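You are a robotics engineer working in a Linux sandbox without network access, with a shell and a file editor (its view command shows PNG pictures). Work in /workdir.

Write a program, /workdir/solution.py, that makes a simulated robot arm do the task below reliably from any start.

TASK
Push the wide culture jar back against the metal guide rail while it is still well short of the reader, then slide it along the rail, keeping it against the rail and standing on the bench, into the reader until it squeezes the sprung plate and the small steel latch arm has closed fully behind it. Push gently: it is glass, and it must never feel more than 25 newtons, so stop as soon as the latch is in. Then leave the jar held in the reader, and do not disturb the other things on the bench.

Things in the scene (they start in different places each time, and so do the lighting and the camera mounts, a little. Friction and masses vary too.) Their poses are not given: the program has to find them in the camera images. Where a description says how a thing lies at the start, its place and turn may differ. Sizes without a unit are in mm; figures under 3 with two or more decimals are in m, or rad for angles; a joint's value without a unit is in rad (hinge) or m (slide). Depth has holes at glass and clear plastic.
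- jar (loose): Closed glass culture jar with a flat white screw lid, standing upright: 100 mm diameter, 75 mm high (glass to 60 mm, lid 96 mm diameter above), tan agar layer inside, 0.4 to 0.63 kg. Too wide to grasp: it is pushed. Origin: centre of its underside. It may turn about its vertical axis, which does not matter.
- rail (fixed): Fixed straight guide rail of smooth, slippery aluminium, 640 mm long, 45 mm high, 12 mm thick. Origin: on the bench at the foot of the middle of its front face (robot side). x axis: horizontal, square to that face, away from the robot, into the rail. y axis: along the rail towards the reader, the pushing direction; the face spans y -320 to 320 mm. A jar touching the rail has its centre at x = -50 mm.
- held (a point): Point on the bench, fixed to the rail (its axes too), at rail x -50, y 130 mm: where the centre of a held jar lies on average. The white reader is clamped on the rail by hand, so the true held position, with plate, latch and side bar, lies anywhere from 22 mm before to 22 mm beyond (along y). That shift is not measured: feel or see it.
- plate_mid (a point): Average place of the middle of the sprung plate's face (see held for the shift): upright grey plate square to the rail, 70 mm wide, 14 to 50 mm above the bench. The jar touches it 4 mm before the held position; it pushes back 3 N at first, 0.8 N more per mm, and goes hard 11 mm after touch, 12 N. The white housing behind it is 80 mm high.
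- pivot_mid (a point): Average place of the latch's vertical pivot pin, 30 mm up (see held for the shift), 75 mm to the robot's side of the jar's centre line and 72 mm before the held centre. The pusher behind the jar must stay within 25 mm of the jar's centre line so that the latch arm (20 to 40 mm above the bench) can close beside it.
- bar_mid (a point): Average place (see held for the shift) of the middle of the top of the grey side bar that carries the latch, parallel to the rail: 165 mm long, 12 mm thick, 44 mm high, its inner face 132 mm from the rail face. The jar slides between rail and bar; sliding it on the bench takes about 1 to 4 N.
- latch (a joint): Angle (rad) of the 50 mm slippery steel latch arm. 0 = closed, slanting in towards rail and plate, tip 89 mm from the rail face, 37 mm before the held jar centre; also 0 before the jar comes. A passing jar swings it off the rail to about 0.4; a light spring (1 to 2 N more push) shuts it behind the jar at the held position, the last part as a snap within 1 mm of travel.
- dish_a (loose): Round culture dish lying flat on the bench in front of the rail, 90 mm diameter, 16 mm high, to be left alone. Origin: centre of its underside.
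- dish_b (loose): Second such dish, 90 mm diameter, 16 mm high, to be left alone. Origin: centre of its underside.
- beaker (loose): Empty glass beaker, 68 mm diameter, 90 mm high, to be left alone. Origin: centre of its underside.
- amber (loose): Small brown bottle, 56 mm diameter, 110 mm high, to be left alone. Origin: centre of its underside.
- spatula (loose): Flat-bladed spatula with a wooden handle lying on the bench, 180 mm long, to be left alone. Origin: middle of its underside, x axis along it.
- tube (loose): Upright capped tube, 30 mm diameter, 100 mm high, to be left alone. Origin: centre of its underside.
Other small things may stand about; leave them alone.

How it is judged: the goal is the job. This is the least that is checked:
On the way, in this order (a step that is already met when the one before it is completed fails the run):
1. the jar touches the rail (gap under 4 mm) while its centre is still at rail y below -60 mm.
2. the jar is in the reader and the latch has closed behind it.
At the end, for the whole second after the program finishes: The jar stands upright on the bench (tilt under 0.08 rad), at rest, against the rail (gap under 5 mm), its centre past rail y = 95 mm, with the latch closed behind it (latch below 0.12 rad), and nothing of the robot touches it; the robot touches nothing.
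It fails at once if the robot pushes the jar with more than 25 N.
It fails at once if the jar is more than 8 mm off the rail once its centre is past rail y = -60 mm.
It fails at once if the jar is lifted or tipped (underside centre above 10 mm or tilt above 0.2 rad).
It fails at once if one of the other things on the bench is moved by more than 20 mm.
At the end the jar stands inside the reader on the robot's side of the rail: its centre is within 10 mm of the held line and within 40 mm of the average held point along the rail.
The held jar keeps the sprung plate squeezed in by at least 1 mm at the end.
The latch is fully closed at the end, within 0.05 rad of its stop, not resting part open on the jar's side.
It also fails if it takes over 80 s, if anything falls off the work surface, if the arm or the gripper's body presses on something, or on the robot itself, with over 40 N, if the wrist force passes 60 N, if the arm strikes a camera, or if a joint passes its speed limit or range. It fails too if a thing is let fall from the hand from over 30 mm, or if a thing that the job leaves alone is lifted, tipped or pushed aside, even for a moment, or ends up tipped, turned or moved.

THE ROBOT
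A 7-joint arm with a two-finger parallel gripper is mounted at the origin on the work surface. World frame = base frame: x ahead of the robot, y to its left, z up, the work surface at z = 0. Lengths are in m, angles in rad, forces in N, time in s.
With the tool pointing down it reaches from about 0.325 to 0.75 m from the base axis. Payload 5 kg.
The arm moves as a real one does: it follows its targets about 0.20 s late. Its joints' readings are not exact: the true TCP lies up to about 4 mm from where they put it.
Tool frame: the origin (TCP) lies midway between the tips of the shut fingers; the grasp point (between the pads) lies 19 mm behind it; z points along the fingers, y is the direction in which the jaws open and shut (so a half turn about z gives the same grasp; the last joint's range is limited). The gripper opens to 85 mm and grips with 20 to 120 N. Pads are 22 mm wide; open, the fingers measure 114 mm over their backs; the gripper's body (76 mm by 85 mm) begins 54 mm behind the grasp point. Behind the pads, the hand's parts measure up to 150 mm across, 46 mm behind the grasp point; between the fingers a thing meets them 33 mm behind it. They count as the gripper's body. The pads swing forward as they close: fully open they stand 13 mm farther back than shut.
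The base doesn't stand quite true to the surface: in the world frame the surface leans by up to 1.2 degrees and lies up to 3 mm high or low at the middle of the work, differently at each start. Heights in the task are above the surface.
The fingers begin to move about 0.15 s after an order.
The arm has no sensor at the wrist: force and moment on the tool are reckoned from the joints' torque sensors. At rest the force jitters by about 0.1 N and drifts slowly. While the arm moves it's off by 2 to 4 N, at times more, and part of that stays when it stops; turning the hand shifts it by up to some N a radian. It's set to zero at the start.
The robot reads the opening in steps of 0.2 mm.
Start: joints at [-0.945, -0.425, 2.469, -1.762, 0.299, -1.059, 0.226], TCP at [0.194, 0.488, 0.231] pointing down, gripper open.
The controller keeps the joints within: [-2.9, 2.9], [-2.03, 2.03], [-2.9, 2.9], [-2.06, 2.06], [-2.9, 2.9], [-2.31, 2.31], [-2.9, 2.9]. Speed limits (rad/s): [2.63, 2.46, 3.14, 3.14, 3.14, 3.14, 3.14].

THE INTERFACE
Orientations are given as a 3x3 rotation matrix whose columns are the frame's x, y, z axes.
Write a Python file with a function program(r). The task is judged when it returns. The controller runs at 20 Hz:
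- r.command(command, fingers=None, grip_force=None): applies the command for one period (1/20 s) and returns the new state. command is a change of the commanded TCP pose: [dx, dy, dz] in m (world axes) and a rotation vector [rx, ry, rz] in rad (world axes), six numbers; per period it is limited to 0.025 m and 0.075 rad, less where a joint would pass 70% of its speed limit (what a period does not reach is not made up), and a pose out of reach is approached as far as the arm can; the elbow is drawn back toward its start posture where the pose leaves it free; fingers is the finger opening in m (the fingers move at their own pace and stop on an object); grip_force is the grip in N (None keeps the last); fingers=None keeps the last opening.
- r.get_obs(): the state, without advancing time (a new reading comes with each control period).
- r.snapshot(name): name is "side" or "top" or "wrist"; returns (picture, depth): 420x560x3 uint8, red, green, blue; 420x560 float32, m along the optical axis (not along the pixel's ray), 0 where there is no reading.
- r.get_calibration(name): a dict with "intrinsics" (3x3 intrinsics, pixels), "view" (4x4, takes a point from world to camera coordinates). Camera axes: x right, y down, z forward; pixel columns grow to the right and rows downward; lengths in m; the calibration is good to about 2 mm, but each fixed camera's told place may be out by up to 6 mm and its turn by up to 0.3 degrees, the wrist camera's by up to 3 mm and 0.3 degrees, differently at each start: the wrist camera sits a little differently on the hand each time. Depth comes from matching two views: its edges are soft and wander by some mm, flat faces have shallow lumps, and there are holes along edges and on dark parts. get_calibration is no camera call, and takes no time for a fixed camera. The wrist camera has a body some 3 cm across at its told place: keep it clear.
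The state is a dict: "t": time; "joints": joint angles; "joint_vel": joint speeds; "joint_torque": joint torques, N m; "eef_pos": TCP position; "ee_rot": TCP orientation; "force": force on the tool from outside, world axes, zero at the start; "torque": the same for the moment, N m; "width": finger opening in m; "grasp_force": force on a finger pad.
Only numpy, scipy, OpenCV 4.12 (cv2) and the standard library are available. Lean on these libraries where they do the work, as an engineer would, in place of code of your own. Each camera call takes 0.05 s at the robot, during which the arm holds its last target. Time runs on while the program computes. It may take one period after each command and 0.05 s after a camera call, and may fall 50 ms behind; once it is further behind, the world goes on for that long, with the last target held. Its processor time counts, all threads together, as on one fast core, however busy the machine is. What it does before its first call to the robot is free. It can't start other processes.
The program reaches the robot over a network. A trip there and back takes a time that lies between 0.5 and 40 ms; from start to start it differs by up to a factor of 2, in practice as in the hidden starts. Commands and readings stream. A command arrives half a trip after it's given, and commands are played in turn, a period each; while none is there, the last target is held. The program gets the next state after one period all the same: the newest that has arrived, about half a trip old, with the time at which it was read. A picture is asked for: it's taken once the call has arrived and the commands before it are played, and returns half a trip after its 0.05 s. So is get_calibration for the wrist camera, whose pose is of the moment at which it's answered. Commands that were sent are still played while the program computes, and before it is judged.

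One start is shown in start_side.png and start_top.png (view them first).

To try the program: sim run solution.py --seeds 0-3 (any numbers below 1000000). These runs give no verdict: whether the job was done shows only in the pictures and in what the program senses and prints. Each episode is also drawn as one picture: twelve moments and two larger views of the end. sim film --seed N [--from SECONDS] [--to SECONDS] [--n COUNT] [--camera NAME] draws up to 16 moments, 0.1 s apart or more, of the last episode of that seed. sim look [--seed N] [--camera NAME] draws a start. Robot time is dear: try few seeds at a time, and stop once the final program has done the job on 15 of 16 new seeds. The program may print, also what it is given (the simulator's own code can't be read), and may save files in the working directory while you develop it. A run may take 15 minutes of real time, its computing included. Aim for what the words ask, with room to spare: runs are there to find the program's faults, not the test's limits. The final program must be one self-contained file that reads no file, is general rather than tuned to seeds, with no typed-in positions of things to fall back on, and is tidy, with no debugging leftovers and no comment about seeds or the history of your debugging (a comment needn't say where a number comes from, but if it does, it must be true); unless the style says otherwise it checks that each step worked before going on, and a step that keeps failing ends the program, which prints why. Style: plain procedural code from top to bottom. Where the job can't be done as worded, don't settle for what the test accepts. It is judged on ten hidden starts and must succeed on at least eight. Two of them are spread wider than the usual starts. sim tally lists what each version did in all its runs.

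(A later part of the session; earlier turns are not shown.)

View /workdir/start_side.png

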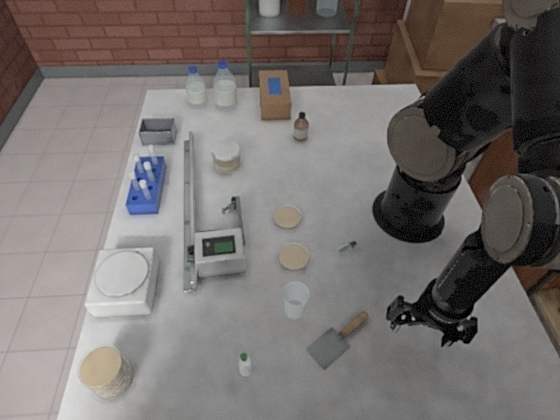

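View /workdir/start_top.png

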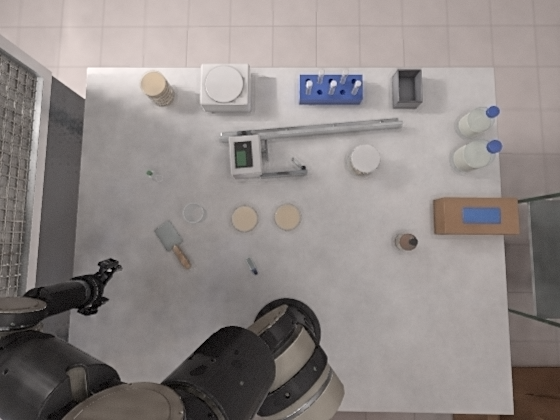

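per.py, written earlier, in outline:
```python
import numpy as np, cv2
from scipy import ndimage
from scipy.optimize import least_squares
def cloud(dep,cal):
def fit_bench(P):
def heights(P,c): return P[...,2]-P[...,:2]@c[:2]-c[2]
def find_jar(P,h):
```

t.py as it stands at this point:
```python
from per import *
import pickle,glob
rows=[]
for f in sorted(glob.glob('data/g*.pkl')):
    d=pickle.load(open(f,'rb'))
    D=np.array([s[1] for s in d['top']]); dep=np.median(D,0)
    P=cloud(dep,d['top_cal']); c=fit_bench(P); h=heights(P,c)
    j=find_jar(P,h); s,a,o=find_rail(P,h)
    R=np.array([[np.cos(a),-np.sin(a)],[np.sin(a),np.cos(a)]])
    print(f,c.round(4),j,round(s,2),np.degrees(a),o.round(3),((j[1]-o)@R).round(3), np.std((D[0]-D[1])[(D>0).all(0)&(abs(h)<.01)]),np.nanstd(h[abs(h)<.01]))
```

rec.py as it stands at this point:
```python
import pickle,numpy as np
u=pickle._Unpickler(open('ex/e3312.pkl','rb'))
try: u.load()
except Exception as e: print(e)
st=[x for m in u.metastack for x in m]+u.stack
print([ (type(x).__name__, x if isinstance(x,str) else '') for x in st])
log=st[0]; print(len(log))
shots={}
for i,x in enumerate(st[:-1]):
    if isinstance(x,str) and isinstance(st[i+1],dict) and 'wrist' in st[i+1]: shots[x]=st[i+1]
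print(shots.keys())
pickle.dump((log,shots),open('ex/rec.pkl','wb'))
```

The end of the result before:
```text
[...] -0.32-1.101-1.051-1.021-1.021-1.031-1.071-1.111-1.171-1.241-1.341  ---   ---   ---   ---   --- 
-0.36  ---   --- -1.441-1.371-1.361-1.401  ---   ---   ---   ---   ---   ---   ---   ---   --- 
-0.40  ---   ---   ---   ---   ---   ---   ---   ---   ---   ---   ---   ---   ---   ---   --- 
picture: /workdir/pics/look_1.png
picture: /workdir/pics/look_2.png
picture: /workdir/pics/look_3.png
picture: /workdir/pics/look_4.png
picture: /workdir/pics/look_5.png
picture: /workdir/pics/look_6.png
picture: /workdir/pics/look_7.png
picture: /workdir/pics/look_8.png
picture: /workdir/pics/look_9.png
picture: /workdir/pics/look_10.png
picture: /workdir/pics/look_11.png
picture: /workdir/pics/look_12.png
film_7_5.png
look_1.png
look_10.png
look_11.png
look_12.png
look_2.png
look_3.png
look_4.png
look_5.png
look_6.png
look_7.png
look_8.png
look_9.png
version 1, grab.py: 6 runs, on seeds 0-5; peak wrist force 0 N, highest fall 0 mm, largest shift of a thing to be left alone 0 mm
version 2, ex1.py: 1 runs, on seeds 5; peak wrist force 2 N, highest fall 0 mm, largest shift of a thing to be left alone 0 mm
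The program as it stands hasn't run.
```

```bash
cd /workdir; python3 -c "
import cv2,numpy as np
I=[cv2.imread('pics/look_%d.png'%i) for i in range(1,13)];print(I[0].shape)
I=[cv2.resize(i,(560,420))[50:330,60:520] for i in I]
cv2.imwrite('a.png',np.vstack([np.hstack(I[k:k+3]) for k in range(0,12,3)]))"
```

View /workdir/a.png

```text
(420, 560, 3)
```

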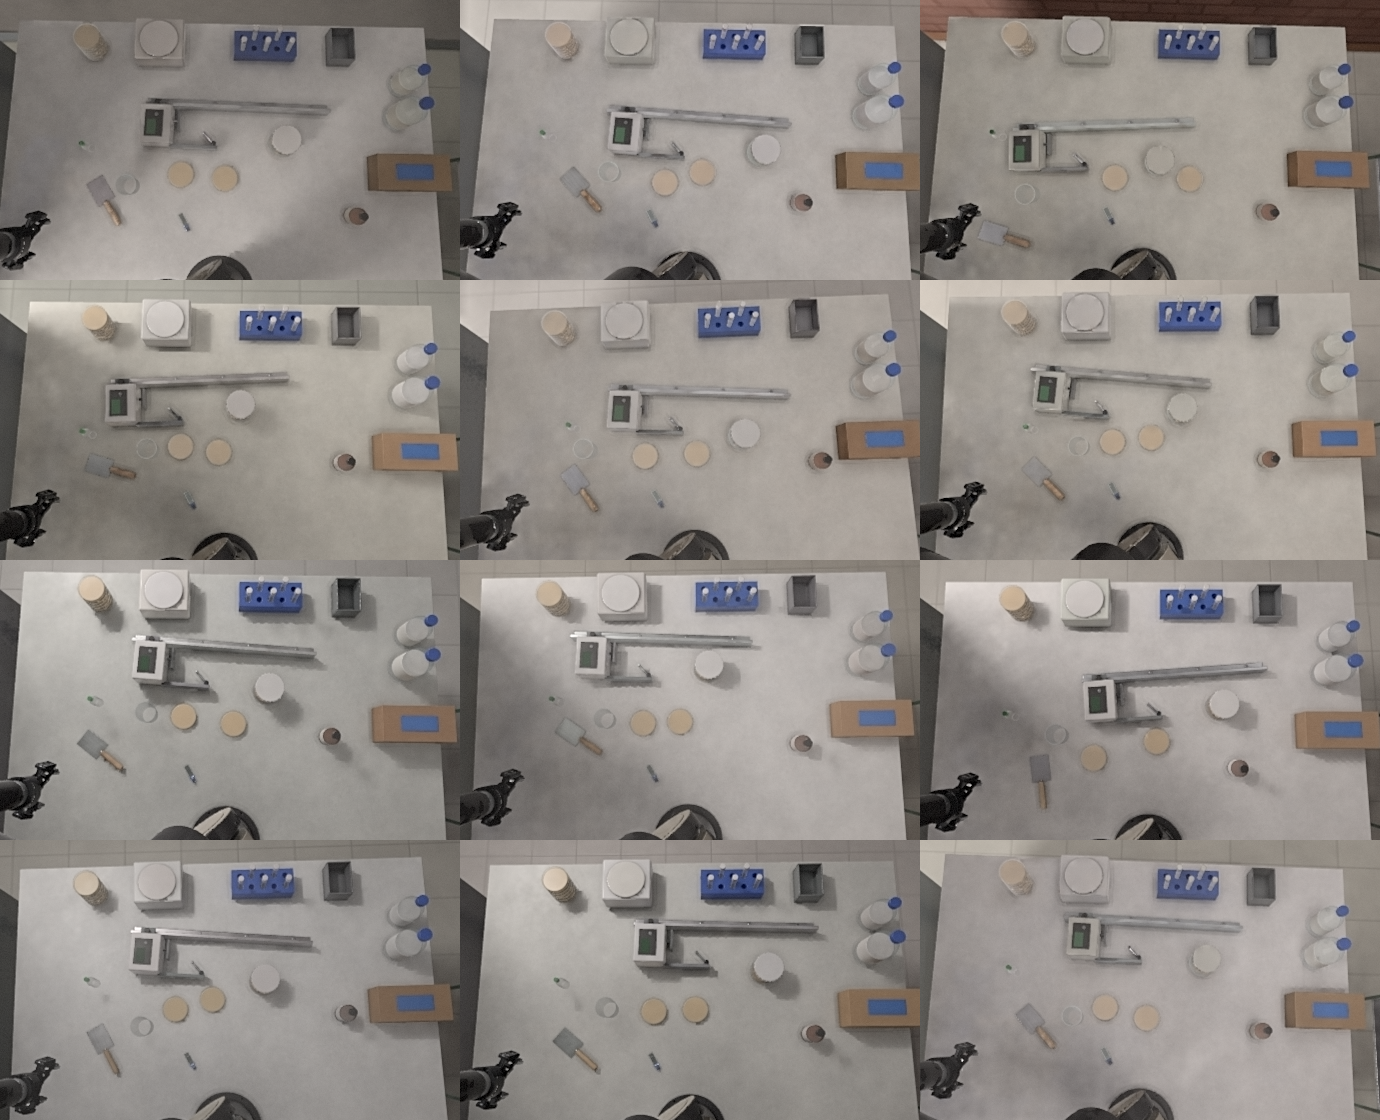

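```bash
cd /workdir; cat > solution.py <<'E'
"""Push the culture jar against the guide rail, then along it into the reader until it latches.

The top camera gives the rough layout. The shut fingers then push low on the glass in short
stretches, and between them the wrist camera measures the jar, the rail and the latch.

Units are m, rad, N and s. Points on the bench are in rail coordinates: x into the rail from its
front face, y along it towards the reader. The "nose" is the front edge of the shut fingertips.
"""
import itertools

import cv2
import numpy as np
from scipy import ndimage
from scipy.optimize import least_squares
from scipy.spatial import cKDTree
from scipy.spatial.transform import Rotation, Slerp

# Sizes of the jar, the rail and the reader.
JAR_RADIUS = 0.050
JAR_HEIGHT = 0.075
LID_RADIUS = 0.048
RAIL_LENGTH = 0.640
RAIL_HEIGHT = 0.045
MEAN_PIVOT = np.array([-0.125, 0.058])
PIVOT_TO_HELD = 0.072
LATCH_SHUT_BEARING = np.arctan2(0.035, 0.036)

# The robot. Its elbow keeps the wrist outside one circle, its base joint inside another.
PERIOD = 0.05
LAG_PERIODS = 4
NOSE = np.array([0.011, 0.0, 0.0])
WRIST_TO_TCP = 0.373
WRIST_MIN_RADIUS = 0.47
WRIST_CIRCLE_CENTRE = np.array([0.43, 0.0])
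WRIST_CIRCLE_RADIUS = 0.32

# The way of pushing.
PUSH_HEIGHT = 0.031
HOVER_HEIGHT = 0.125
SURVEY_HEIGHT = 0.160
STAND_OFF = 0.012
SLIDE_HEADING = np.radians(77)      # a little towards the rail, which keeps the jar against it
MIN_TILT = np.radians(5)            # fingertips lead, so that nothing else meets the jar
VIEW_TILT = np.radians(15)          # lets the wrist camera see the latch past the lid
LEANS = np.radians(np.arange(-35, 36, 2.5))
FORCE_LIMIT = 18.0
RAIL_TOUCH_FORCE = 4.0
RAIL_GAP_LIMIT = 0.003
LATCH_SHUT = 0.04
LATCH_OPEN = 0.2


class StepFailed(Exception):
    """A step did not work; the message says why."""


# ---------------------------------------------------------------- geometry

def unit(angle):
    return np.array([np.cos(angle), np.sin(angle)])


def rail_axes(scene):
    return np.column_stack([unit(scene["yaw"]), unit(scene["yaw"] + np.pi / 2)])


def to_world(scene, point, height):
    xy = scene["origin"] + rail_axes(scene) @ point
    return np.append(xy, scene["bench"] @ np.append(xy, 1) + height)


def to_rail(scene, points):
    """World points as rail x, rail y and height above the bench."""
    xy = points[..., :2]
    height = points[..., 2] - xy @ scene["bench"][:2] - scene["bench"][2]
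    return np.concatenate([(xy - scene["origin"]) @ rail_axes(scene), height[..., None]], axis=-1)


def hand_rotation(scene, heading, tilt, lean):
    """Hand pointing down and facing `heading`, tilted back and leaning to its right."""
    turn = Rotation.from_euler("ZXY", [scene["yaw"] + heading, lean, -tilt])
    return turn.as_matrix() @ np.diag([1.0, -1.0, -1.0])


def behind(scene, jar, heading, gap=0.0, height=PUSH_HEIGHT):
    """World place of the nose when it faces a jar along `heading`, `gap` short of the glass."""
    return to_world(scene, jar - (JAR_RADIUS + gap) * unit(heading), height)


def reach_excess(nose, rotation):
    """How far this pose puts the wrist outside the region where the arm moves freely."""
    wrist = (nose - rotation @ NOSE - WRIST_TO_TCP * rotation[:, 2])[:2]
    return (max(0.0, WRIST_MIN_RADIUS - np.linalg.norm(wrist))
            + max(0.0, np.linalg.norm(wrist - WRIST_CIRCLE_CENTRE) - WRIST_CIRCLE_RADIUS))


def crowding(scene, nose, rotation):
    """How far the things on the bench reach into a generous envelope of the hand."""
    along = np.array([0.0, 0.02, 0.04, 0.07, 0.11, 0.15, 0.20])
    radius = np.array([0.02, 0.03, 0.04, 0.065, 0.07, 0.07, 0.07])
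    distance, _ = scene["obstacles"].query(nose - rotation @ NOSE - np.outer(along, rotation[:, 2]))
    return max(0.0, np.max(radius - distance))


def landing(jar, heading):
    """Where a jar pushed along `heading` meets the rail."""
    return jar + unit(heading) * (-JAR_RADIUS - jar[0]) / np.cos(heading)


def plan_rail_push(scene, jar):
    """The squarest, most upright push to the rail that the arm reaches with room around it."""
    def cost(choice):
        heading, lean = choice
        rotation = hand_rotation(scene, heading, MIN_TILT, lean)
        end = landing(jar, heading)
        noses = behind(scene, jar, heading, STAND_OFF), behind(scene, end, heading)
        trouble = sum(reach_excess(n, rotation) + 3 * crowding(scene, n, rotation) for n in noses)
        trouble += 3 * max(0.0, end[1] + 0.11)
        return 50 * trouble + abs(lean) + 1.5 * heading

    heading, lean = min(itertools.product(np.radians(np.arange(0, 26, 5)), LEANS), key=cost)
    return heading, hand_rotation(scene, heading, MIN_TILT, lean)


def plan_posture(scene, nose, heading):
    """The hand's rotation at `nose`: tilted for the view and upright, as far as the arm allows."""
    def cost(choice):
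        tilt, lean = choice
        excess = reach_excess(nose, hand_rotation(scene, heading, tilt, lean))
        return 50 * excess + abs(lean) + 0.5 * (VIEW_TILT - tilt)

    tilt, lean = min(itertools.product(np.linspace(MIN_TILT, VIEW_TILT, 5), LEANS), key=cost)
    return hand_rotation(scene, heading, tilt, lean)


# ---------------------------------------------------------------- seeing

def point_cloud(r, camera, shots=1):
    """World point of each pixel, NaN where there is no depth."""
    depth = np.median([r.snapshot(camera)[1] for _ in range(shots)], axis=0)
    depth[depth <= 0] = np.nan
    calibration = r.get_calibration(camera)
    k, pose = calibration["intrinsics"], np.linalg.inv(calibration["view"])
    v, u = np.indices(depth.shape)
    points = np.dstack([(u - k[0, 2]) / k[0, 0] * depth, (v - k[1, 2]) / k[1, 1] * depth, depth])
    return points @ pose[:3, :3].T + pose[:3, 3]


def fit_bench(points):
    """Coefficients of the bench plane z = a x + b y + c."""
    points = points[::3, ::3].reshape(-1, 3)
    points = points[np.linalg.norm(points[:, :2], axis=1) < 0.85]
    design = np.column_stack([points[:, :2], np.ones(len(points))])
    plane = np.zeros(3)
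    for tolerance in (0.03, 0.012, 0.006, 0.004):
        near = np.abs(points[:, 2] - design @ plane) < tolerance
        plane = np.linalg.lstsq(design[near], points[near, 2], rcond=None)[0]
    return plane


def search_rail(points):
    """Origin and yaw of the rail: the longest thin straight ridge of its height."""
    cell = 0.008
    ridge = points[(points[..., 2] > 0.028) & (points[..., 2] < 0.055)][:, :2]
    ridge = ridge[np.linalg.norm(ridge, axis=1) < 0.99]
    candidates = []
    for yaw in np.radians(np.arange(-35, 36)):
        turned = ridge @ np.column_stack([unit(yaw), unit(yaw + np.pi / 2)])
        grid = np.zeros((round(2 / cell),) * 2)
        grid[tuple(((turned + 1) / cell).astype(int).T)] = 1
        thin = grid - np.maximum(np.roll(grid, 4, axis=0), np.roll(grid, -4, axis=0))
        score = ndimage.uniform_filter1d(thin, round(RAIL_LENGTH / cell), axis=1)
        peak = np.unravel_index(score.argmax(), score.shape)
        candidates.append((score[peak], yaw, turned, (np.array(peak) + 0.5) * cell - 1))
    score, yaw, turned, middle = max(candidates, key=lambda candidate: candidate[0])
    if score < 0.55:
        raise StepFailed("the top camera does not show the rail")

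    # The reader hides the far end, so the origin is measured from the free end.
    on_rail = turned[np.all(np.abs(turned - middle) < [0.015, RAIL_LENGTH / 2 + 0.08], axis=1)]
    slope, offset = np.polyfit(on_rail[:, 1], on_rail[:, 0], 1)
    y = np.percentile(on_rail[:, 1], 0.5) + RAIL_LENGTH / 2
    x = offset + slope * y - 0.005
    return x * unit(yaw) + y * unit(yaw + np.pi / 2), yaw - np.arctan(slope)


def search_jar(points):
    """Centre of the flat disc in front of the rail that best matches the lid."""
    level = (np.abs(points[..., 2] - JAR_HEIGHT) < 0.012) & (points[..., 0] < 0)
    labels, count = ndimage.label(ndimage.binary_opening(level))
    discs = []
    for label in range(1, count + 1):
        patch = points[labels == label][:, :2].astype(np.float32) * 1000
        if len(patch) > 100:
            centre, outer = cv2.minEnclosingCircle(patch)
            mean = np.sqrt(cv2.contourArea(cv2.convexHull(patch)) / np.pi)
            mismatch = abs(outer / 1000 - LID_RADIUS) + abs(mean / 1000 - LID_RADIUS)
            discs.append((mismatch, np.array(centre) / 1000))
    mismatch, centre = min(discs, key=lambda disc: disc[0], default=(np.inf, None))
    if mismatch > 0.016:
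        raise StepFailed("the top camera does not show the jar")
    return centre


def survey_from_top(r):
    """The rough scene and the jar's place in it."""
    cloud = point_cloud(r, "top", shots=3)
    scene = {"bench": fit_bench(cloud), "origin": np.zeros(2), "yaw": 0.0}
    scene["origin"], scene["yaw"] = search_rail(to_rail(scene, cloud))
    points = to_rail(scene, cloud)
    jar = search_jar(points)
    off_jar = np.linalg.norm(points[..., :2] - jar, axis=-1) > JAR_RADIUS + 0.015
    scene["obstacles"] = cKDTree(cloud[(points[..., 2] > 0.02) & off_jar])
    return scene, jar


def calibrate_wrist(r, scene):
    """Find the pixels that the shut hand covers, and the camera's offset from the fingertips."""
    cloud = point_cloud(r, "wrist", shots=3)
    state = r.get_obs()
    tool = (cloud - state["eef_pos"]) @ state["ee_rot"]
    hand = ndimage.binary_opening(tool[..., 2] < 0.02)
    scene["hand_mask"] = ndimage.binary_dilation(hand, iterations=8)
    pads = tool[hand & (np.abs(tool[..., 2] + 0.018) < 0.01) & (np.abs(tool[..., 1]) < 0.015)
                & (tool[..., 0] > 0.004)]
    if len(pads) < 200 or state["width"] > 0.003:
        raise StepFailed("the wrist camera does not show the shut fingers")
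    front = np.median(pads[:, 0])
    face = pads[np.abs(pads[:, 0] - front) < 0.001]
    scene["camera_offset"] = np.array([front, np.percentile(face[:, 1], [3, 97]).mean(), 0]) - NOSE


def look(r, scene):
    """The wrist camera's points in rail coordinates, without the hand; updates the bench height."""
    cloud = point_cloud(r, "wrist") - r.get_obs()["ee_rot"] @ scene["camera_offset"]
    cloud[scene["hand_mask"]] = np.nan
    points = to_rail(scene, cloud)
    bench = points[np.abs(points[..., 2]) < 0.012][:, 2]
    if len(bench) > 3000:
        rise = np.median(bench)
        scene["bench"][2] += rise
        points[..., 2] -= rise
    return points


def rail_face(points):
    """Points (x, y) on the top edge of the rail's front face, one for each 10 mm in view."""
    top = points[(np.abs(points[..., 0] - 0.004) < 0.024)
                 & (np.abs(points[..., 2] - RAIL_HEIGHT + 0.002) < 0.005)]
    strip = np.round(top[:, 1] / 0.01)
    pieces = [top[strip == index] for index in np.unique(strip)]
    face = [(np.percentile(p[:, 0], 12), p[:, 1].mean()) for p in pieces
            if len(p) > 60 and np.ptp(np.percentile(p[:, 0], [5, 95])) > 0.006]
    return np.array(face).reshape(-1, 2)


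def track_rail(scene, points):
    """Shift the rail frame, and the points with it, onto the face in view; say if there is one."""
    face = rail_face(points)
    if len(face) < 2:
        return False
    shift = np.median(face[:, 0])
    scene["origin"] = scene["origin"] + shift * unit(scene["yaw"])
    points[..., 0] -= shift
    return True


def measure_jar(scene, points, guess):
    """Centre of the lid, from the part of its rim that is in view."""
    level = ((np.abs(points[..., 2] - JAR_HEIGHT) < 0.005)
             & (np.linalg.norm(points[..., :2] - guess, axis=-1) < LID_RADIUS + 0.02))
    lid = ndimage.binary_opening(ndimage.binary_fill_holes(level), iterations=2)
    cut_off = ndimage.binary_dilation(scene["hand_mask"], iterations=4, border_value=1)
    rim = points[lid & ~ndimage.binary_erosion(lid) & level & ~cut_off][:, :2]
    if len(rim) < 100:
        raise StepFailed("the wrist camera does not show the jar")
    fit = least_squares(lambda centre: 1000 * (np.linalg.norm(rim - centre, axis=1) - LID_RADIUS),
                        guess, loss="soft_l1")
    if np.median(np.abs(fit.fun)) > 2:
        raise StepFailed("what the wrist camera shows is not an upright jar")
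    return fit.x


def measure_pivot(points, guess, within):
    """Centre of the latch pin's head, which stands just above the side bar; None if hidden."""
    level = ((np.abs(points[..., 2] - 0.049) < 0.003)
             & (np.linalg.norm(points[..., :2] - guess, axis=-1) < within))
    labels, count = ndimage.label(ndimage.binary_opening(level, iterations=2))
    if count == 0:
        return None
    head = points[labels == 1 + np.bincount(labels.ravel())[1:].argmax()][:, :2]
    low, high = np.percentile(head, [2, 98], axis=0)
    return (low + high) / 2 if np.all(np.abs(high - low - 0.010) < 0.003) else None


def measure_latch(points, pivot):
    """The latch arm's angle from shut."""
    arm = points[np.abs(points[..., 2] - 0.036) < 0.006][:, :2] - pivot
    angle = np.arctan2(arm[:, 1], arm[:, 0]) - LATCH_SHUT_BEARING
    angle = angle[(np.abs(np.linalg.norm(arm, axis=1) - 0.028) < 0.012) & (np.abs(angle - 0.17) < 0.45)]
    if len(angle) < 60:
        raise StepFailed("the wrist camera does not show the latch arm")
    return np.median(angle)


# ---------------------------------------------------------------- moving

def rest(r, periods=8):
    for _ in range(periods):
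        state = r.command(np.zeros(6))
    return state


def nose_pose(r):
    state = r.get_obs()
    return state["eef_pos"] + state["ee_rot"] @ NOSE, state["ee_rot"]


def take_back(r, commands):
    """Withdraw the part of the last commands that the arm has not yet carried out."""
    r.command(-np.sum(commands[-LAG_PERIODS:], axis=0))


def move(r, poses, speed, turn_rate=0.7):
    """Take the nose smoothly from rest through the (place, rotation) poses, watching the force."""
    places, rotations = zip(nose_pose(r), *poses)
    places, rotations = np.array(places), Rotation.from_matrix(np.array(rotations))
    durations = np.maximum(np.linalg.norm(np.diff(places, axis=0), axis=1) / speed,
                           (rotations[1:] * rotations[:-1].inv()).magnitude() / turn_rate)
    knots = np.append(0, np.cumsum(durations + 1e-6))
    phase = np.linspace(0, np.pi, int(knots[-1] * np.pi / 2 / PERIOD) + 4)
    times = knots[-1] * (1 - np.cos(phase)) / 2
    turns = Slerp(knots, rotations)(times)
    path = np.column_stack([np.interp(times, knots, axis) for axis in places.T]) - turns.apply(NOSE)
    commands = np.hstack([np.diff(path, axis=0), (turns[1:] * turns[:-1].inv()).as_rotvec()])
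    start_force = r.get_obs()["force"]
    for count, command in enumerate(commands, 1):
        if np.linalg.norm(r.command(command)["force"] - start_force) > FORCE_LIMIT - 4:
            take_back(r, commands[:count])
            raise StepFailed("the hand met an unexpected resistance")
    rest(r)


def travel(r, poses, speed=0.25):
    """Move through free space and check that the nose has arrived."""
    for _ in range(3):
        move(r, poses, speed)
        poses = poses[-1:]
        if np.linalg.norm(nose_pose(r)[0] - poses[0][0]) < 0.004:
            return
    raise StepFailed("the arm cannot reach the place it needs")


def along_bench(scene, heading, distance):
    """World displacement over the bench."""
    return to_world(scene, distance * unit(heading), 0) - to_world(scene, np.zeros(2), 0)


def creep_to_touch(r, scene, heading, distance):
    """Push on slowly, at most `distance`, until the force rises; say if it did."""
    stride = 0.0002
    command = np.append(along_bench(scene, heading, stride), np.zeros(3))
    pushes = []
    for _ in range(int(distance / stride) + LAG_PERIODS):
        pushes.append(-r.command(command)["force"] @ command[:3] / stride)
        sliding = np.median(pushes[LAG_PERIODS:20] if len(pushes) > 8 else pushes)
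        if np.mean(pushes[-2:]) > sliding + RAIL_TOUCH_FORCE:
            take_back(r, [command] * LAG_PERIODS)
            return True
    return False


# ---------------------------------------------------------------- the steps of the job

def survey_reader(r, scene):
    """Shut the fingers, look at the reader from above and measure the rail, the pin and the latch."""
    r.command(np.zeros(6), fingers=0.0, grip_force=40)
    goal = to_world(scene, np.array([-0.07, MEAN_PIVOT[1] - 0.03]), SURVEY_HEIGHT)
    start, start_rotation = nose_pose(r)
    rotation = plan_posture(scene, goal, np.pi / 2)
    via = (start + goal) / 2
    via[:2] *= (np.linalg.norm(start[:2]) + np.linalg.norm(goal[:2])) / 2 / np.linalg.norm(via[:2])
    via_rotation = Rotation.from_matrix([start_rotation, rotation]).mean().as_matrix()
    travel(r, [(via, via_rotation), (goal, rotation)], speed=0.3)
    calibrate_wrist(r, scene)

    face = rail_face(look(r, scene))
    if len(face) < 8:
        raise StepFailed("the wrist camera does not show the rail")
    slope, offset = least_squares(lambda line: 1000 * (np.polyval(line, face[:, 1]) - face[:, 0]),
                                  [0.0, 0.0], loss="soft_l1", f_scale=0.5).x
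    scene["origin"] = scene["origin"] + offset * unit(scene["yaw"])
    scene["yaw"] -= np.arctan(slope)

    points = look(r, scene)
    scene["pivot"] = measure_pivot(points, MEAN_PIVOT, within=0.055)
    if scene["pivot"] is None:
        raise StepFailed("the wrist camera does not show the latch pin")
    latch = measure_latch(points, scene["pivot"])
    print(f"reader shifted by {1000 * (scene['pivot'][1] - MEAN_PIVOT[1]):.1f} mm, latch {latch:.3f} rad")
    if abs(latch) > 0.1:
        raise StepFailed("the latch of the empty reader is not shut")


def push_to_rail(r, scene, jar):
    """Push the jar back until it meets the rail; returns its place and the push's heading."""
    heading, rotation = plan_rail_push(scene, jar)
    travel(r, [(to_world(scene, np.array([-0.07, landing(jar, heading)[1]]), SURVEY_HEIGHT), rotation)])
    if not track_rail(scene, look(r, scene)):
        raise StepFailed("the wrist camera does not show the rail beside the jar")
    travel(r, [(behind(scene, jar, heading, STAND_OFF, HOVER_HEIGHT), rotation)])
    jar = measure_jar(scene, look(r, scene), jar)
    travel(r, [(behind(scene, jar, heading, STAND_OFF), rotation)], speed=0.12)

    creep = 0.007
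    for _ in range(8):
        jar = measure_jar(scene, look(r, scene), jar)
        remaining = np.linalg.norm(landing(jar, heading) - jar)
        if remaining < creep + 0.002:
            touched = creep_to_touch(r, scene, heading, remaining + 0.004)
            rest(r)
            jar = measure_jar(scene, look(r, scene), landing(jar, heading))
            print(f"pushed to the rail at y {1000 * jar[1]:.0f} mm, touch felt: {touched}")
            return jar, heading
        jar = jar + min(remaining - creep, 0.035) * unit(heading)
        move(r, [(behind(scene, jar, heading), rotation)], speed=0.04)
    raise StepFailed("the jar does not follow the push to the rail")


def circle_jar(r, scene, jar, start_heading, end_heading):
    """Take the nose round the jar, clear of the glass, to face it along another heading."""
    headings = np.linspace(start_heading, end_heading, 6)
    places = [behind(scene, jar, heading, STAND_OFF) for heading in headings]
    ends = Rotation.from_matrix([nose_pose(r)[1], plan_posture(scene, places[-1], end_heading)])
    rotations = Slerp([0, 1], ends)(np.linspace(0, 1, len(places))).as_matrix()
    travel(r, list(zip(places, rotations)), speed=0.06)


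def locate_jar(r, scene, guess):
    """The jar's centre and its gap to the rail, both from one picture."""
    points = look(r, scene)
    track_rail(scene, points)
    jar = measure_jar(scene, points, guess)
    return jar, -JAR_RADIUS - jar[0]


def seat_on_rail(r, scene, jar):
    """Bring the jar against the rail and the nose behind it, ready to slide."""
    for _ in range(2):
        jar, heading = push_to_rail(r, scene, jar)
        circle_jar(r, scene, jar, heading, SLIDE_HEADING)
        jar, gap = locate_jar(r, scene, jar)
        print(f"gap to the rail {1000 * gap:.1f} mm")
        if gap < RAIL_GAP_LIMIT:
            return jar
        lift(r)
    raise StepFailed("the jar does not stay against the rail")


def slide_to_reader(r, scene, jar):
    """Slide the jar along the rail until it is just short of the sprung plate."""
    goal = scene["pivot"][1] + PIVOT_TO_HELD - 0.010
    for _ in range(12):
        remaining = goal - jar[1]
        if remaining < 0.004:
            return jar
        jar = np.array([-JAR_RADIUS, jar[1] + remaining / np.ceil(remaining / 0.07)])
        nose = behind(scene, jar, SLIDE_HEADING)
        move(r, [(nose, plan_posture(scene, nose, SLIDE_HEADING))], speed=0.05, turn_rate=0.25)
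        jar, gap = locate_jar(r, scene, jar)
        print(f"slid to y {1000 * jar[1]:.0f} mm, gap {1000 * gap:.1f} mm")
        if gap > 2 * RAIL_GAP_LIMIT:
            raise StepFailed("the jar has left the rail")
    raise StepFailed("the jar does not follow the push along the rail")


def inspect_reader(r, scene, guess):
    """The jar's centre, how far it is past the held position, and the latch angle."""
    points = look(r, scene)
    track_rail(scene, points)
    pivot = measure_pivot(points, scene["pivot"], within=0.016)
    if pivot is not None:
        scene["pivot"] = pivot
    jar = measure_jar(scene, points, guess)
    return jar, jar[1] - scene["pivot"][1] - PIVOT_TO_HELD, measure_latch(points, scene["pivot"])


def press_until_latched(r, scene, jar):
    """Press the jar into the plate in small steps and stop when the latch has snapped shut."""
    start_force = r.get_obs()["force"]
    for _ in range(25):
        jar, past, latch = inspect_reader(r, scene, jar)
        force = np.linalg.norm(r.get_obs()["force"] - start_force)
        print(f"  {1000 * past:.1f} mm past held, latch {latch:.3f} rad, force up {force:.1f} N")
        if (latch < LATCH_SHUT and past > -0.003) or past > 0.004 or force > FORCE_LIMIT - 5:
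            break
        stride = np.clip(-past / 2, 0.001, 0.004)
        for _ in range(3):
            r.command(np.append(along_bench(scene, np.pi / 2, stride / 3), np.zeros(3)))
        rest(r, 6)
    return jar


def latch_jar(r, scene, jar):
    """Latch the jar, let go of it and check that the reader holds it."""
    for _ in range(3):
        jar = press_until_latched(r, scene, jar)
        nose, rotation = nose_pose(r)
        move(r, [(nose + along_bench(scene, np.pi / 2, -0.018), rotation)], speed=0.02)
        jar, past, latch = inspect_reader(r, scene, jar)
        gap = -JAR_RADIUS - jar[0]
        print(f"let go: {1000 * past:.1f} mm past held, latch {latch:.3f} rad, gap {1000 * gap:.1f} mm")
        if latch < LATCH_SHUT and past > -0.003 and gap < RAIL_GAP_LIMIT:
            return
        move(r, [(behind(scene, jar, SLIDE_HEADING), rotation)], speed=0.02)
    raise StepFailed("the latch does not close behind the jar")


def lift(r):
    nose, rotation = nose_pose(r)
    move(r, [(nose + [0, 0, HOVER_HEIGHT - PUSH_HEIGHT], rotation)], speed=0.15)


def program(r):
    try:
        scene, jar = survey_from_top(r)
        survey_reader(r, scene)
        jar = seat_on_rail(r, scene, jar)
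        jar = slide_to_reader(r, scene, jar)
        latch_jar(r, scene, jar)
        lift(r)
        print("done: the jar is held in the reader")
    except StepFailed as reason:
        print(f"stopped: {reason}")
E
cat > tail.py <<'E'

import pickle as _p, os as _o
_prog=program
class _R:
    def __init__(s,r): s.r=r;s.log=[];s.shots=[];s.last=None
    def command(s,c,**k):
        o=s.r.command(c,**k); s.log.append((np.array(c),o)); return o
    def get_obs(s): return s.r.get_obs()
    def snapshot(s,n): s.last=s.r.snapshot(n); return s.last
    def get_calibration(s,n):
        c=s.r.get_calibration(n); s.shots.append((n,s.last[0],s.last[1],c,s.r.get_obs())); return c
def program(r):
    R=_R(r)
    try: _prog(R)
    finally:
        f='/workdir/ex/r%d.pkl'%_o.getpid(); print(f,'t',r.get_obs()['t'])
        sh=[(n,cv2.imencode('.jpg',i[...,::-1])[1],(d*2e4).astype('u2'),c,o) for n,i,d,c,o in R.shots]
        _p.dump((R.log,sh),open(f,'wb'))
E
cat > off.py <<'E'
import pickle,glob,numpy as np,time
from solution import *
class Fake:
    def __init__(s,snaps,cal,obs): s.s=snaps;s.c=cal;s.o=obs;s.i=0
    def snapshot(s,n): s.i+=1; return s.s[s.i%len(s.s)]
    def get_calibration(s,n): return s.c
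    def get_obs(s): return s.o
if __name__=='__main__':
  for f in sorted(glob.glob('data/g*.pkl')):
    d=pickle.load(open(f,'rb'));t=time.time()
    sc,jar=survey_from_top(Fake(d['top'],d['top_cal'],d['obs']));t1=time.time()
    h,R=plan_rail_push(sc,jar);t2=time.time()
    n=behind(sc,landing(jar,h),SLIDE_HEADING,STAND_OFF);R2=plan_posture(sc,n,SLIDE_HEADING)
    print(sc['origin'].round(3),np.degrees(sc['yaw']).round(1),jar.round(3),np.degrees(h),R[:,2].round(2),R2[:,2].round(2),reach_excess(n,R2),round(t1-t,2),round(t2-t1,2),round(time.time()-t2,2))
  log,shots=pickle.load(open('ex/rec.pkl','rb'))
  F=lambda k,n='wrist':Fake(*shots[k][n],shots[k]['obs'])
  sc,jar=survey_from_top(F('start','top'))
  calibrate_wrist(F('low'),sc);print(sc['camera_offset'])
  for k in ('reader','jar','low','lowreader'):
    t=time.time();p=look(F(k),sc);print(k,(rail_face(p)[:,0]*1e3).round(1),sc['bench'])
    if 'reader' in k:
        pv=measure_pivot(p,MEAN_PIVOT,.055);print(pv,measure_latch(p,pv))
    else: print(jar,measure_jar(sc,p,jar))
    print(time.time()-t)
E
python3 off.py
```

```text
[0.574 0.014] -5.1 [-0.104 -0.217] 10.0 [ 0.06  0.31 -0.95] [ 0.04  0.12 -0.99] 0.0 0.29 0.13 0.02
[ 0.677 -0.067] 0.7 [-0.122 -0.188] 0.0 [ 0.09  0.   -1.  ] [ 0.51 -0.02 -0.86] 0.0 0.25 0.13 0.02
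[0.619 0.002] -6.1 [-0.091 -0.172] 0.0 [ 0.12  0.29 -0.95] [ 0.07  0.2  -0.98] 0.0 0.22 0.14 0.02
[0.686 0.109] 4.9 [-0.12  -0.151] 0.0 [ 0.09  0.01 -1.  ] [ 0.04  0.26 -0.97] 0.0 0.22 0.15 0.02
[0.707 0.009] -2.9 [-0.122 -0.193] 0.0 [ 0.09 -0.   -1.  ] [ 0.11  0.06 -0.99] 0.0 0.23 0.14 0.02
[0.597 0.05 ] -5.5 [-0.124 -0.154] 10.0 [ 0.05  0.54 -0.84] [ 0.08  0.25 -0.97] 0.0 0.23 0.13 0.01
[0.00083896 0.00204631 0.        ]
reader [3.1 3.1 2.7 3.4 2.9 3.1 3.2 2.6 2.4 3.1 3.1 2.9 3.  3.2 3.6 3.2 3.2 2.7
 2.6 2.3 2.4] [-0.00095964  0.01688363 -0.00246322]
[-0.12302206  0.03476137] -0.01684903025843959
0.10587406158447266
jar [3.9 3.6 3.5 3.7 3.6 3.3 3.9 3.9 3.3 4.  3.9 2.8 3.4 3.6 3.5 3.2 3.2 3.3
 3.6 2.8 2.8 2.9] [-0.00095964  0.01688363 -0.00420804]
[-0.12182421 -0.19571411] [-0.11892811 -0.19288712]
0.13888978958129883
low [4.6 4.  4.3 4.6 4.5 4.7 3.8 3.7 3.7 3.8 3.7 3.6 3.7 3.1 3.  2.9 2.7] [-0.00095964  0.01688363 -0.00298976]
[-0.12182421 -0.19571411] [-0.1186158  -0.19286466]
0.13212132453918457
lowreader [3.6 3.3 3.6 3.2 3.5 3.7 3.4 3.5 3.1 3.3 3.4 3.4 3.3 2.9 3.2 2.9] [-0.00095964  0.01688363 -0.00146243]
[-0.12182023  0.03614256] -0.0067421959134224
0.09112405776977539
```

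```bash
cd /workdir; rm ex/e3312.pkl; cat solution.py tail.py > dbg.py; sim run dbg.py --seeds 4-5
```

```text
seed 4: ran (42.13 s, 0.25 s of it while the program computed)
  peaks (forces smoothed over 0.04 s; joint_speed as a share of its limit): {'wrist_N': 11.39, 'joint_speed': 0.34}
  printed:
    reader shifted by 2.1 mm, latch -0.013 rad
    pushed to the rail at y -146 mm, touch felt: True
    gap to the rail -0.1 mm
    slid to y -78 mm, gap -0.2 mm
    slid to y -11 mm, gap -0.3 mm
    slid to y 56 mm, gap -0.3 mm
    slid to y 122 mm, gap -0.3 mm
      -9.7 mm past held, latch 0.269 rad, force up 1.4 N
      -6.0 mm past held, latch 0.231 rad, force up 1.4 N
      -3.6 mm past held, latch 0.180 rad, force up 5.0 N
      -1.8 mm past held, latch 0.145 rad, force up 3.8 N
      -0.6 mm past held, latch 0.079 rad, force up 2.1 N
      0.1 mm past held, latch -0.008 rad, force up 4.3 N
    let go: -0.1 mm past held, latch -0.018 rad, gap -0.3 mm
    done: the jar is held in the reader
    /workdir/ex/r6484.pkl t 40.7583
seed 5: ran (42.95 s, 0.38 s of it while the program computed)
  peaks (forces smoothed over 0.04 s; joint_speed as a share of its limit): {'wrist_N': 12.91, 'joint_speed': 0.34}
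  printed:
    reader shifted by -21.1 mm, latch -0.014 rad
    pushed to the rail at y -194 mm, touch felt: True
    gap to the rail -0.3 mm
    slid to y -136 mm, gap -0.1 mm
    slid to y -79 mm, gap -0.2 mm
    slid to y -20 mm, gap -0.2 mm
    slid to y 38 mm, gap -0.3 mm
    slid to y 98 mm, gap -0.2 mm
      -12.8 mm past held, latch 0.245 rad, force up 0.4 N
      -9.4 mm past held, latch 0.213 rad, force up 1.8 N
      -5.7 mm past held, latch 0.140 rad, force up 4.0 N
      -2.8 mm past held, latch 0.030 rad, force up 4.7 N
    let go: -1.7 mm past held, latch -0.026 rad, gap 0.0 mm
    done: the jar is held in the reader
    /workdir/ex/r6485.pkl t 41.5833
seed 4 drawn, picture: /workdir/pics/film_9_4.png
seed 5 drawn, picture: /workdir/pics/film_9_5.png
2 run
```

View /workdir/pics/film_9_5.png

```bash
cd /workdir; cat > an.py <<'E'
import pickle,sys,numpy as np,cv2
from per import *
log,sh=pickle.load(open(sys.argv[1],'rb'))
rows=[]
for n,i,d,c,o in sh[-6:]:
    d=d/2e4;P=cloud(d,c);h=heights(P,fit_bench(P))
    H=cv2.applyColorMap(np.clip(np.nan_to_num(h)/.09*255,0,255).astype('u1'),cv2.COLORMAP_TURBO);H[d==0]=0
    rows.append(np.hstack([cv2.imdecode(i,1)[:,:420],H[:,:420]]))
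    print(o['t'],o['eef_pos'].round(4),o['force'].round(1))
cv2.imwrite('a.png',np.vstack([np.hstack(rows[k:k+2]) for k in (0,2,4)]))
for k,(c,o) in enumerate(log):
    if abs(np.linalg.norm(c[:3])-.0002)<1e-6 or any(abs(np.linalg.norm(x[0][:3])-.0002)<1e-6 for x in log[max(0,k-6):k]): print(round(o['t'],2),(c[:3]*1e3).round(1),(o['eef_pos']*1e3).round(1),o['force'].round(1))
E
python3 an.py ex/r6485.pkl
```

View /workdir/a.png

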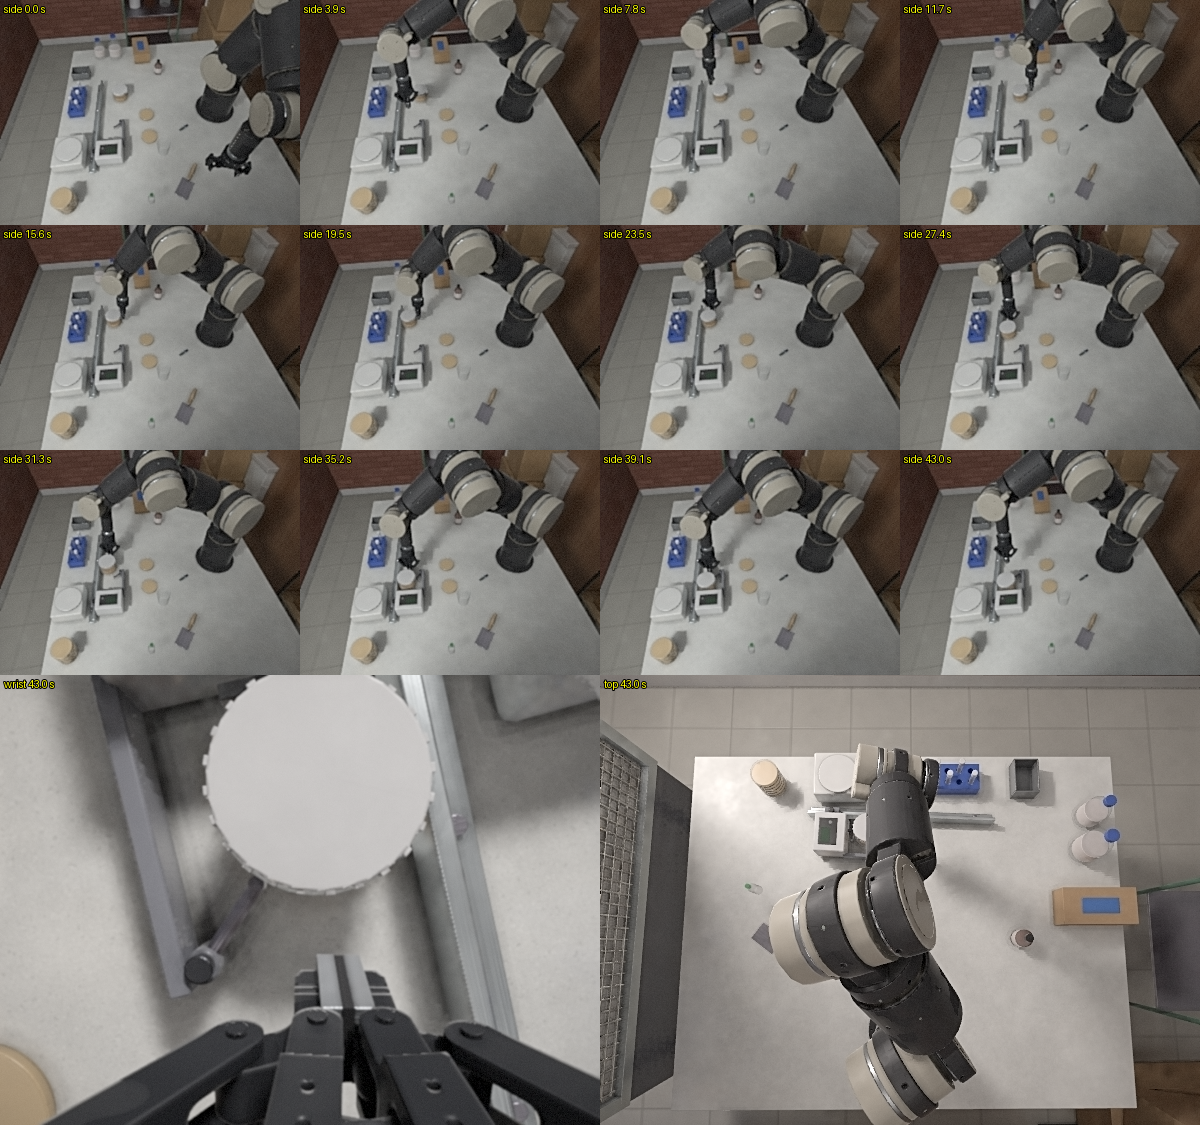

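```text
35.9583 [0.6477 0.0517 0.0265] [ 0.4 -2.8  0.1]
36.0917 [0.6477 0.0519 0.0265] [ 0.8 -2.6  0.1]
36.675 [0.6479 0.0552 0.0265] [ 1.4 -4.3 -0.6]
37.3083 [0.6481 0.0592 0.0266] [-0.1 -7.  -0.4]
37.95 [0.6482 0.0621 0.0267] [ 1.  -6.8  0.4]
40.0833 [0.6474 0.0442 0.0263] [-0.2 -0.5  0.8]
16.92 [ 0.2 -0.  -0. ] [ 584.7 -178.8   24.4] [ 1.7 -2.7  1.3]
16.97 [ 0.2 -0.  -0. ] [ 584.7 -178.8   24.5] [ 1.6 -2.7  0.8]
17.02 [ 0.2 -0.  -0. ] [ 584.8 -178.8   24.5] [ 1.1 -2.7  0.3]
17.07 [ 0.2 -0.  -0. ] [ 584.8 -178.8   24.6] [ 0.5 -2.6 -0.2]
17.12 [ 0.2 -0.  -0. ] [ 585.  -178.8   24.6] [ 0.4 -2.7  0.5]
17.17 [ 0.2 -0.  -0. ] [ 585.3 -178.8   24.7] [ 1.  -1.9  0.6]
17.22 [ 0.2 -0.  -0. ] [ 585.7 -178.7   24.7] [ 1.  -1.1 -0.2]
17.27 [ 0.2 -0.  -0. ] [ 586.  -178.8   24.8] [ 1.5 -1.1 -0.6]
17.32 [ 0.2 -0.  -0. ] [ 586.3 -178.8   24.9] [ 0.6 -0.7 -0.6]
17.37 [ 0.2 -0.  -0. ] [ 586.4 -178.8   24.9] [ 0.6 -0.6 -0.5]
17.42 [ 0.2 -0.  -0. ] [ 586.6 -178.8   25. ] [ 0.2 -0.9 -0.8]
17.47 [ 0.2 -0.  -0. ] [ 586.8 -178.8   25. ] [ 0.4 -1.  -1.2]
17.52 [ 0.2 -0.  -0. ] [ 587.  -178.8   24.9] [ 0.6 -0.8 -1. ]
17.57 [ 0.2 -0.  -0. ] [ 587.1 -178.9   24.9] [ 0.2 -1.1 -0.2]
17.62 [ 0.2 -0.  -0. ] [ 587.2 -178.9   24.8] [-0.5 -0.5  0.3]
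17.67 [ 0.2 -0.  -0. ] [ 587.4 -178.9   24.7] [-0.4 -0.7  0.5]
17.72 [ 0.2 -0.  -0. ] [ 587.5 -179.    24.7] [-0.2 -0.9  0.4]
17.77 [ 0.2 -0.  -0. ] [ 587.7 -179.    24.6] [-0.3 -1.   0.1]
17.82 [ 0.2 -0.  -0. ] [ 587.9 -179.    24.6] [-0.7 -1.   0.2]
17.87 [ 0.2 -0.  -0. ] [ 588.1 -179.    24.6] [-0.4 -1.1 -0.7]
17.92 [ 0.2 -0.  -0. ] [ 588.3 -179.    24.6] [ 0.2 -1.2 -0.3]
17.97 [ 0.2 -0.  -0. ] [ 588.5 -179.    24.6] [ 0.1 -0.7 -0.8]
18.02 [ 0.2 -0.  -0. ] [ 588.7 -179.    24.6] [ 0.7 -1.2 -0.9]
18.07 [ 0.2 -0.  -0. ] [ 588.9 -179.    24.6] [ 0.5 -1.7 -0.8]
18.12 [ 0.2 -0.  -0. ] [ 589.1 -179.    24.6] [ 0.  -2.  -0.7]
18.17 [ 0.2 -0.  -0. ] [ 589.3 -179.    24.6] [-0.5 -1.9 -0.4]
18.22 [ 0.2 -0.  -0. ] [ 589.5 -179.    24.6] [-1.2 -2.3  0.3]
18.27 [ 0.2 -0.  -0. ] [ 589.7 -179.    24.6] [-0.5 -2.   0.2]
18.32 [ 0.2 -0.  -0. ] [ 589.9 -179.    24.6] [-0.5 -1.6  0.7]
18.37 [ 0.2 -0.  -0. ] [ 590.  -179.1   24.6] [-2.  -1.1  1.5]
18.42 [ 0.2 -0.  -0. ] [ 590.1 -179.1   24.6] [-2.7 -0.9  2.6]
18.47 [ 0.2 -0.  -0. ] [ 590.1 -179.1   24.5] [-4.2 -0.2  3.6]
18.52 [ 0.2 -0.  -0. ] [ 590.2 -179.1   24.5] [-6.  -0.2  5.5]
18.57 [-0.8  0.   0. ] [ 590.2 -179.1   24.5] [-7.3  0.2  7. ]
18.62 [0. 0. 0.] [ 590.2 -179.1   24.5] [-8.8  0.6  8.4]
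18.67 [0. 0. 0.] [ 590.2 -179.1   24.4] [-9.1  0.5  7.7]
18.72 [0. 0. 0.] [ 590.2 -179.1   24.4] [-7.4  0.   6.9]
18.77 [0. 0. 0.] [ 590.2 -179.1   24.3] [-6.  -1.   5.8]
18.82 [0. 0. 0.] [ 590.1 -179.1   24.3] [-5.1 -1.6  5. ]
```

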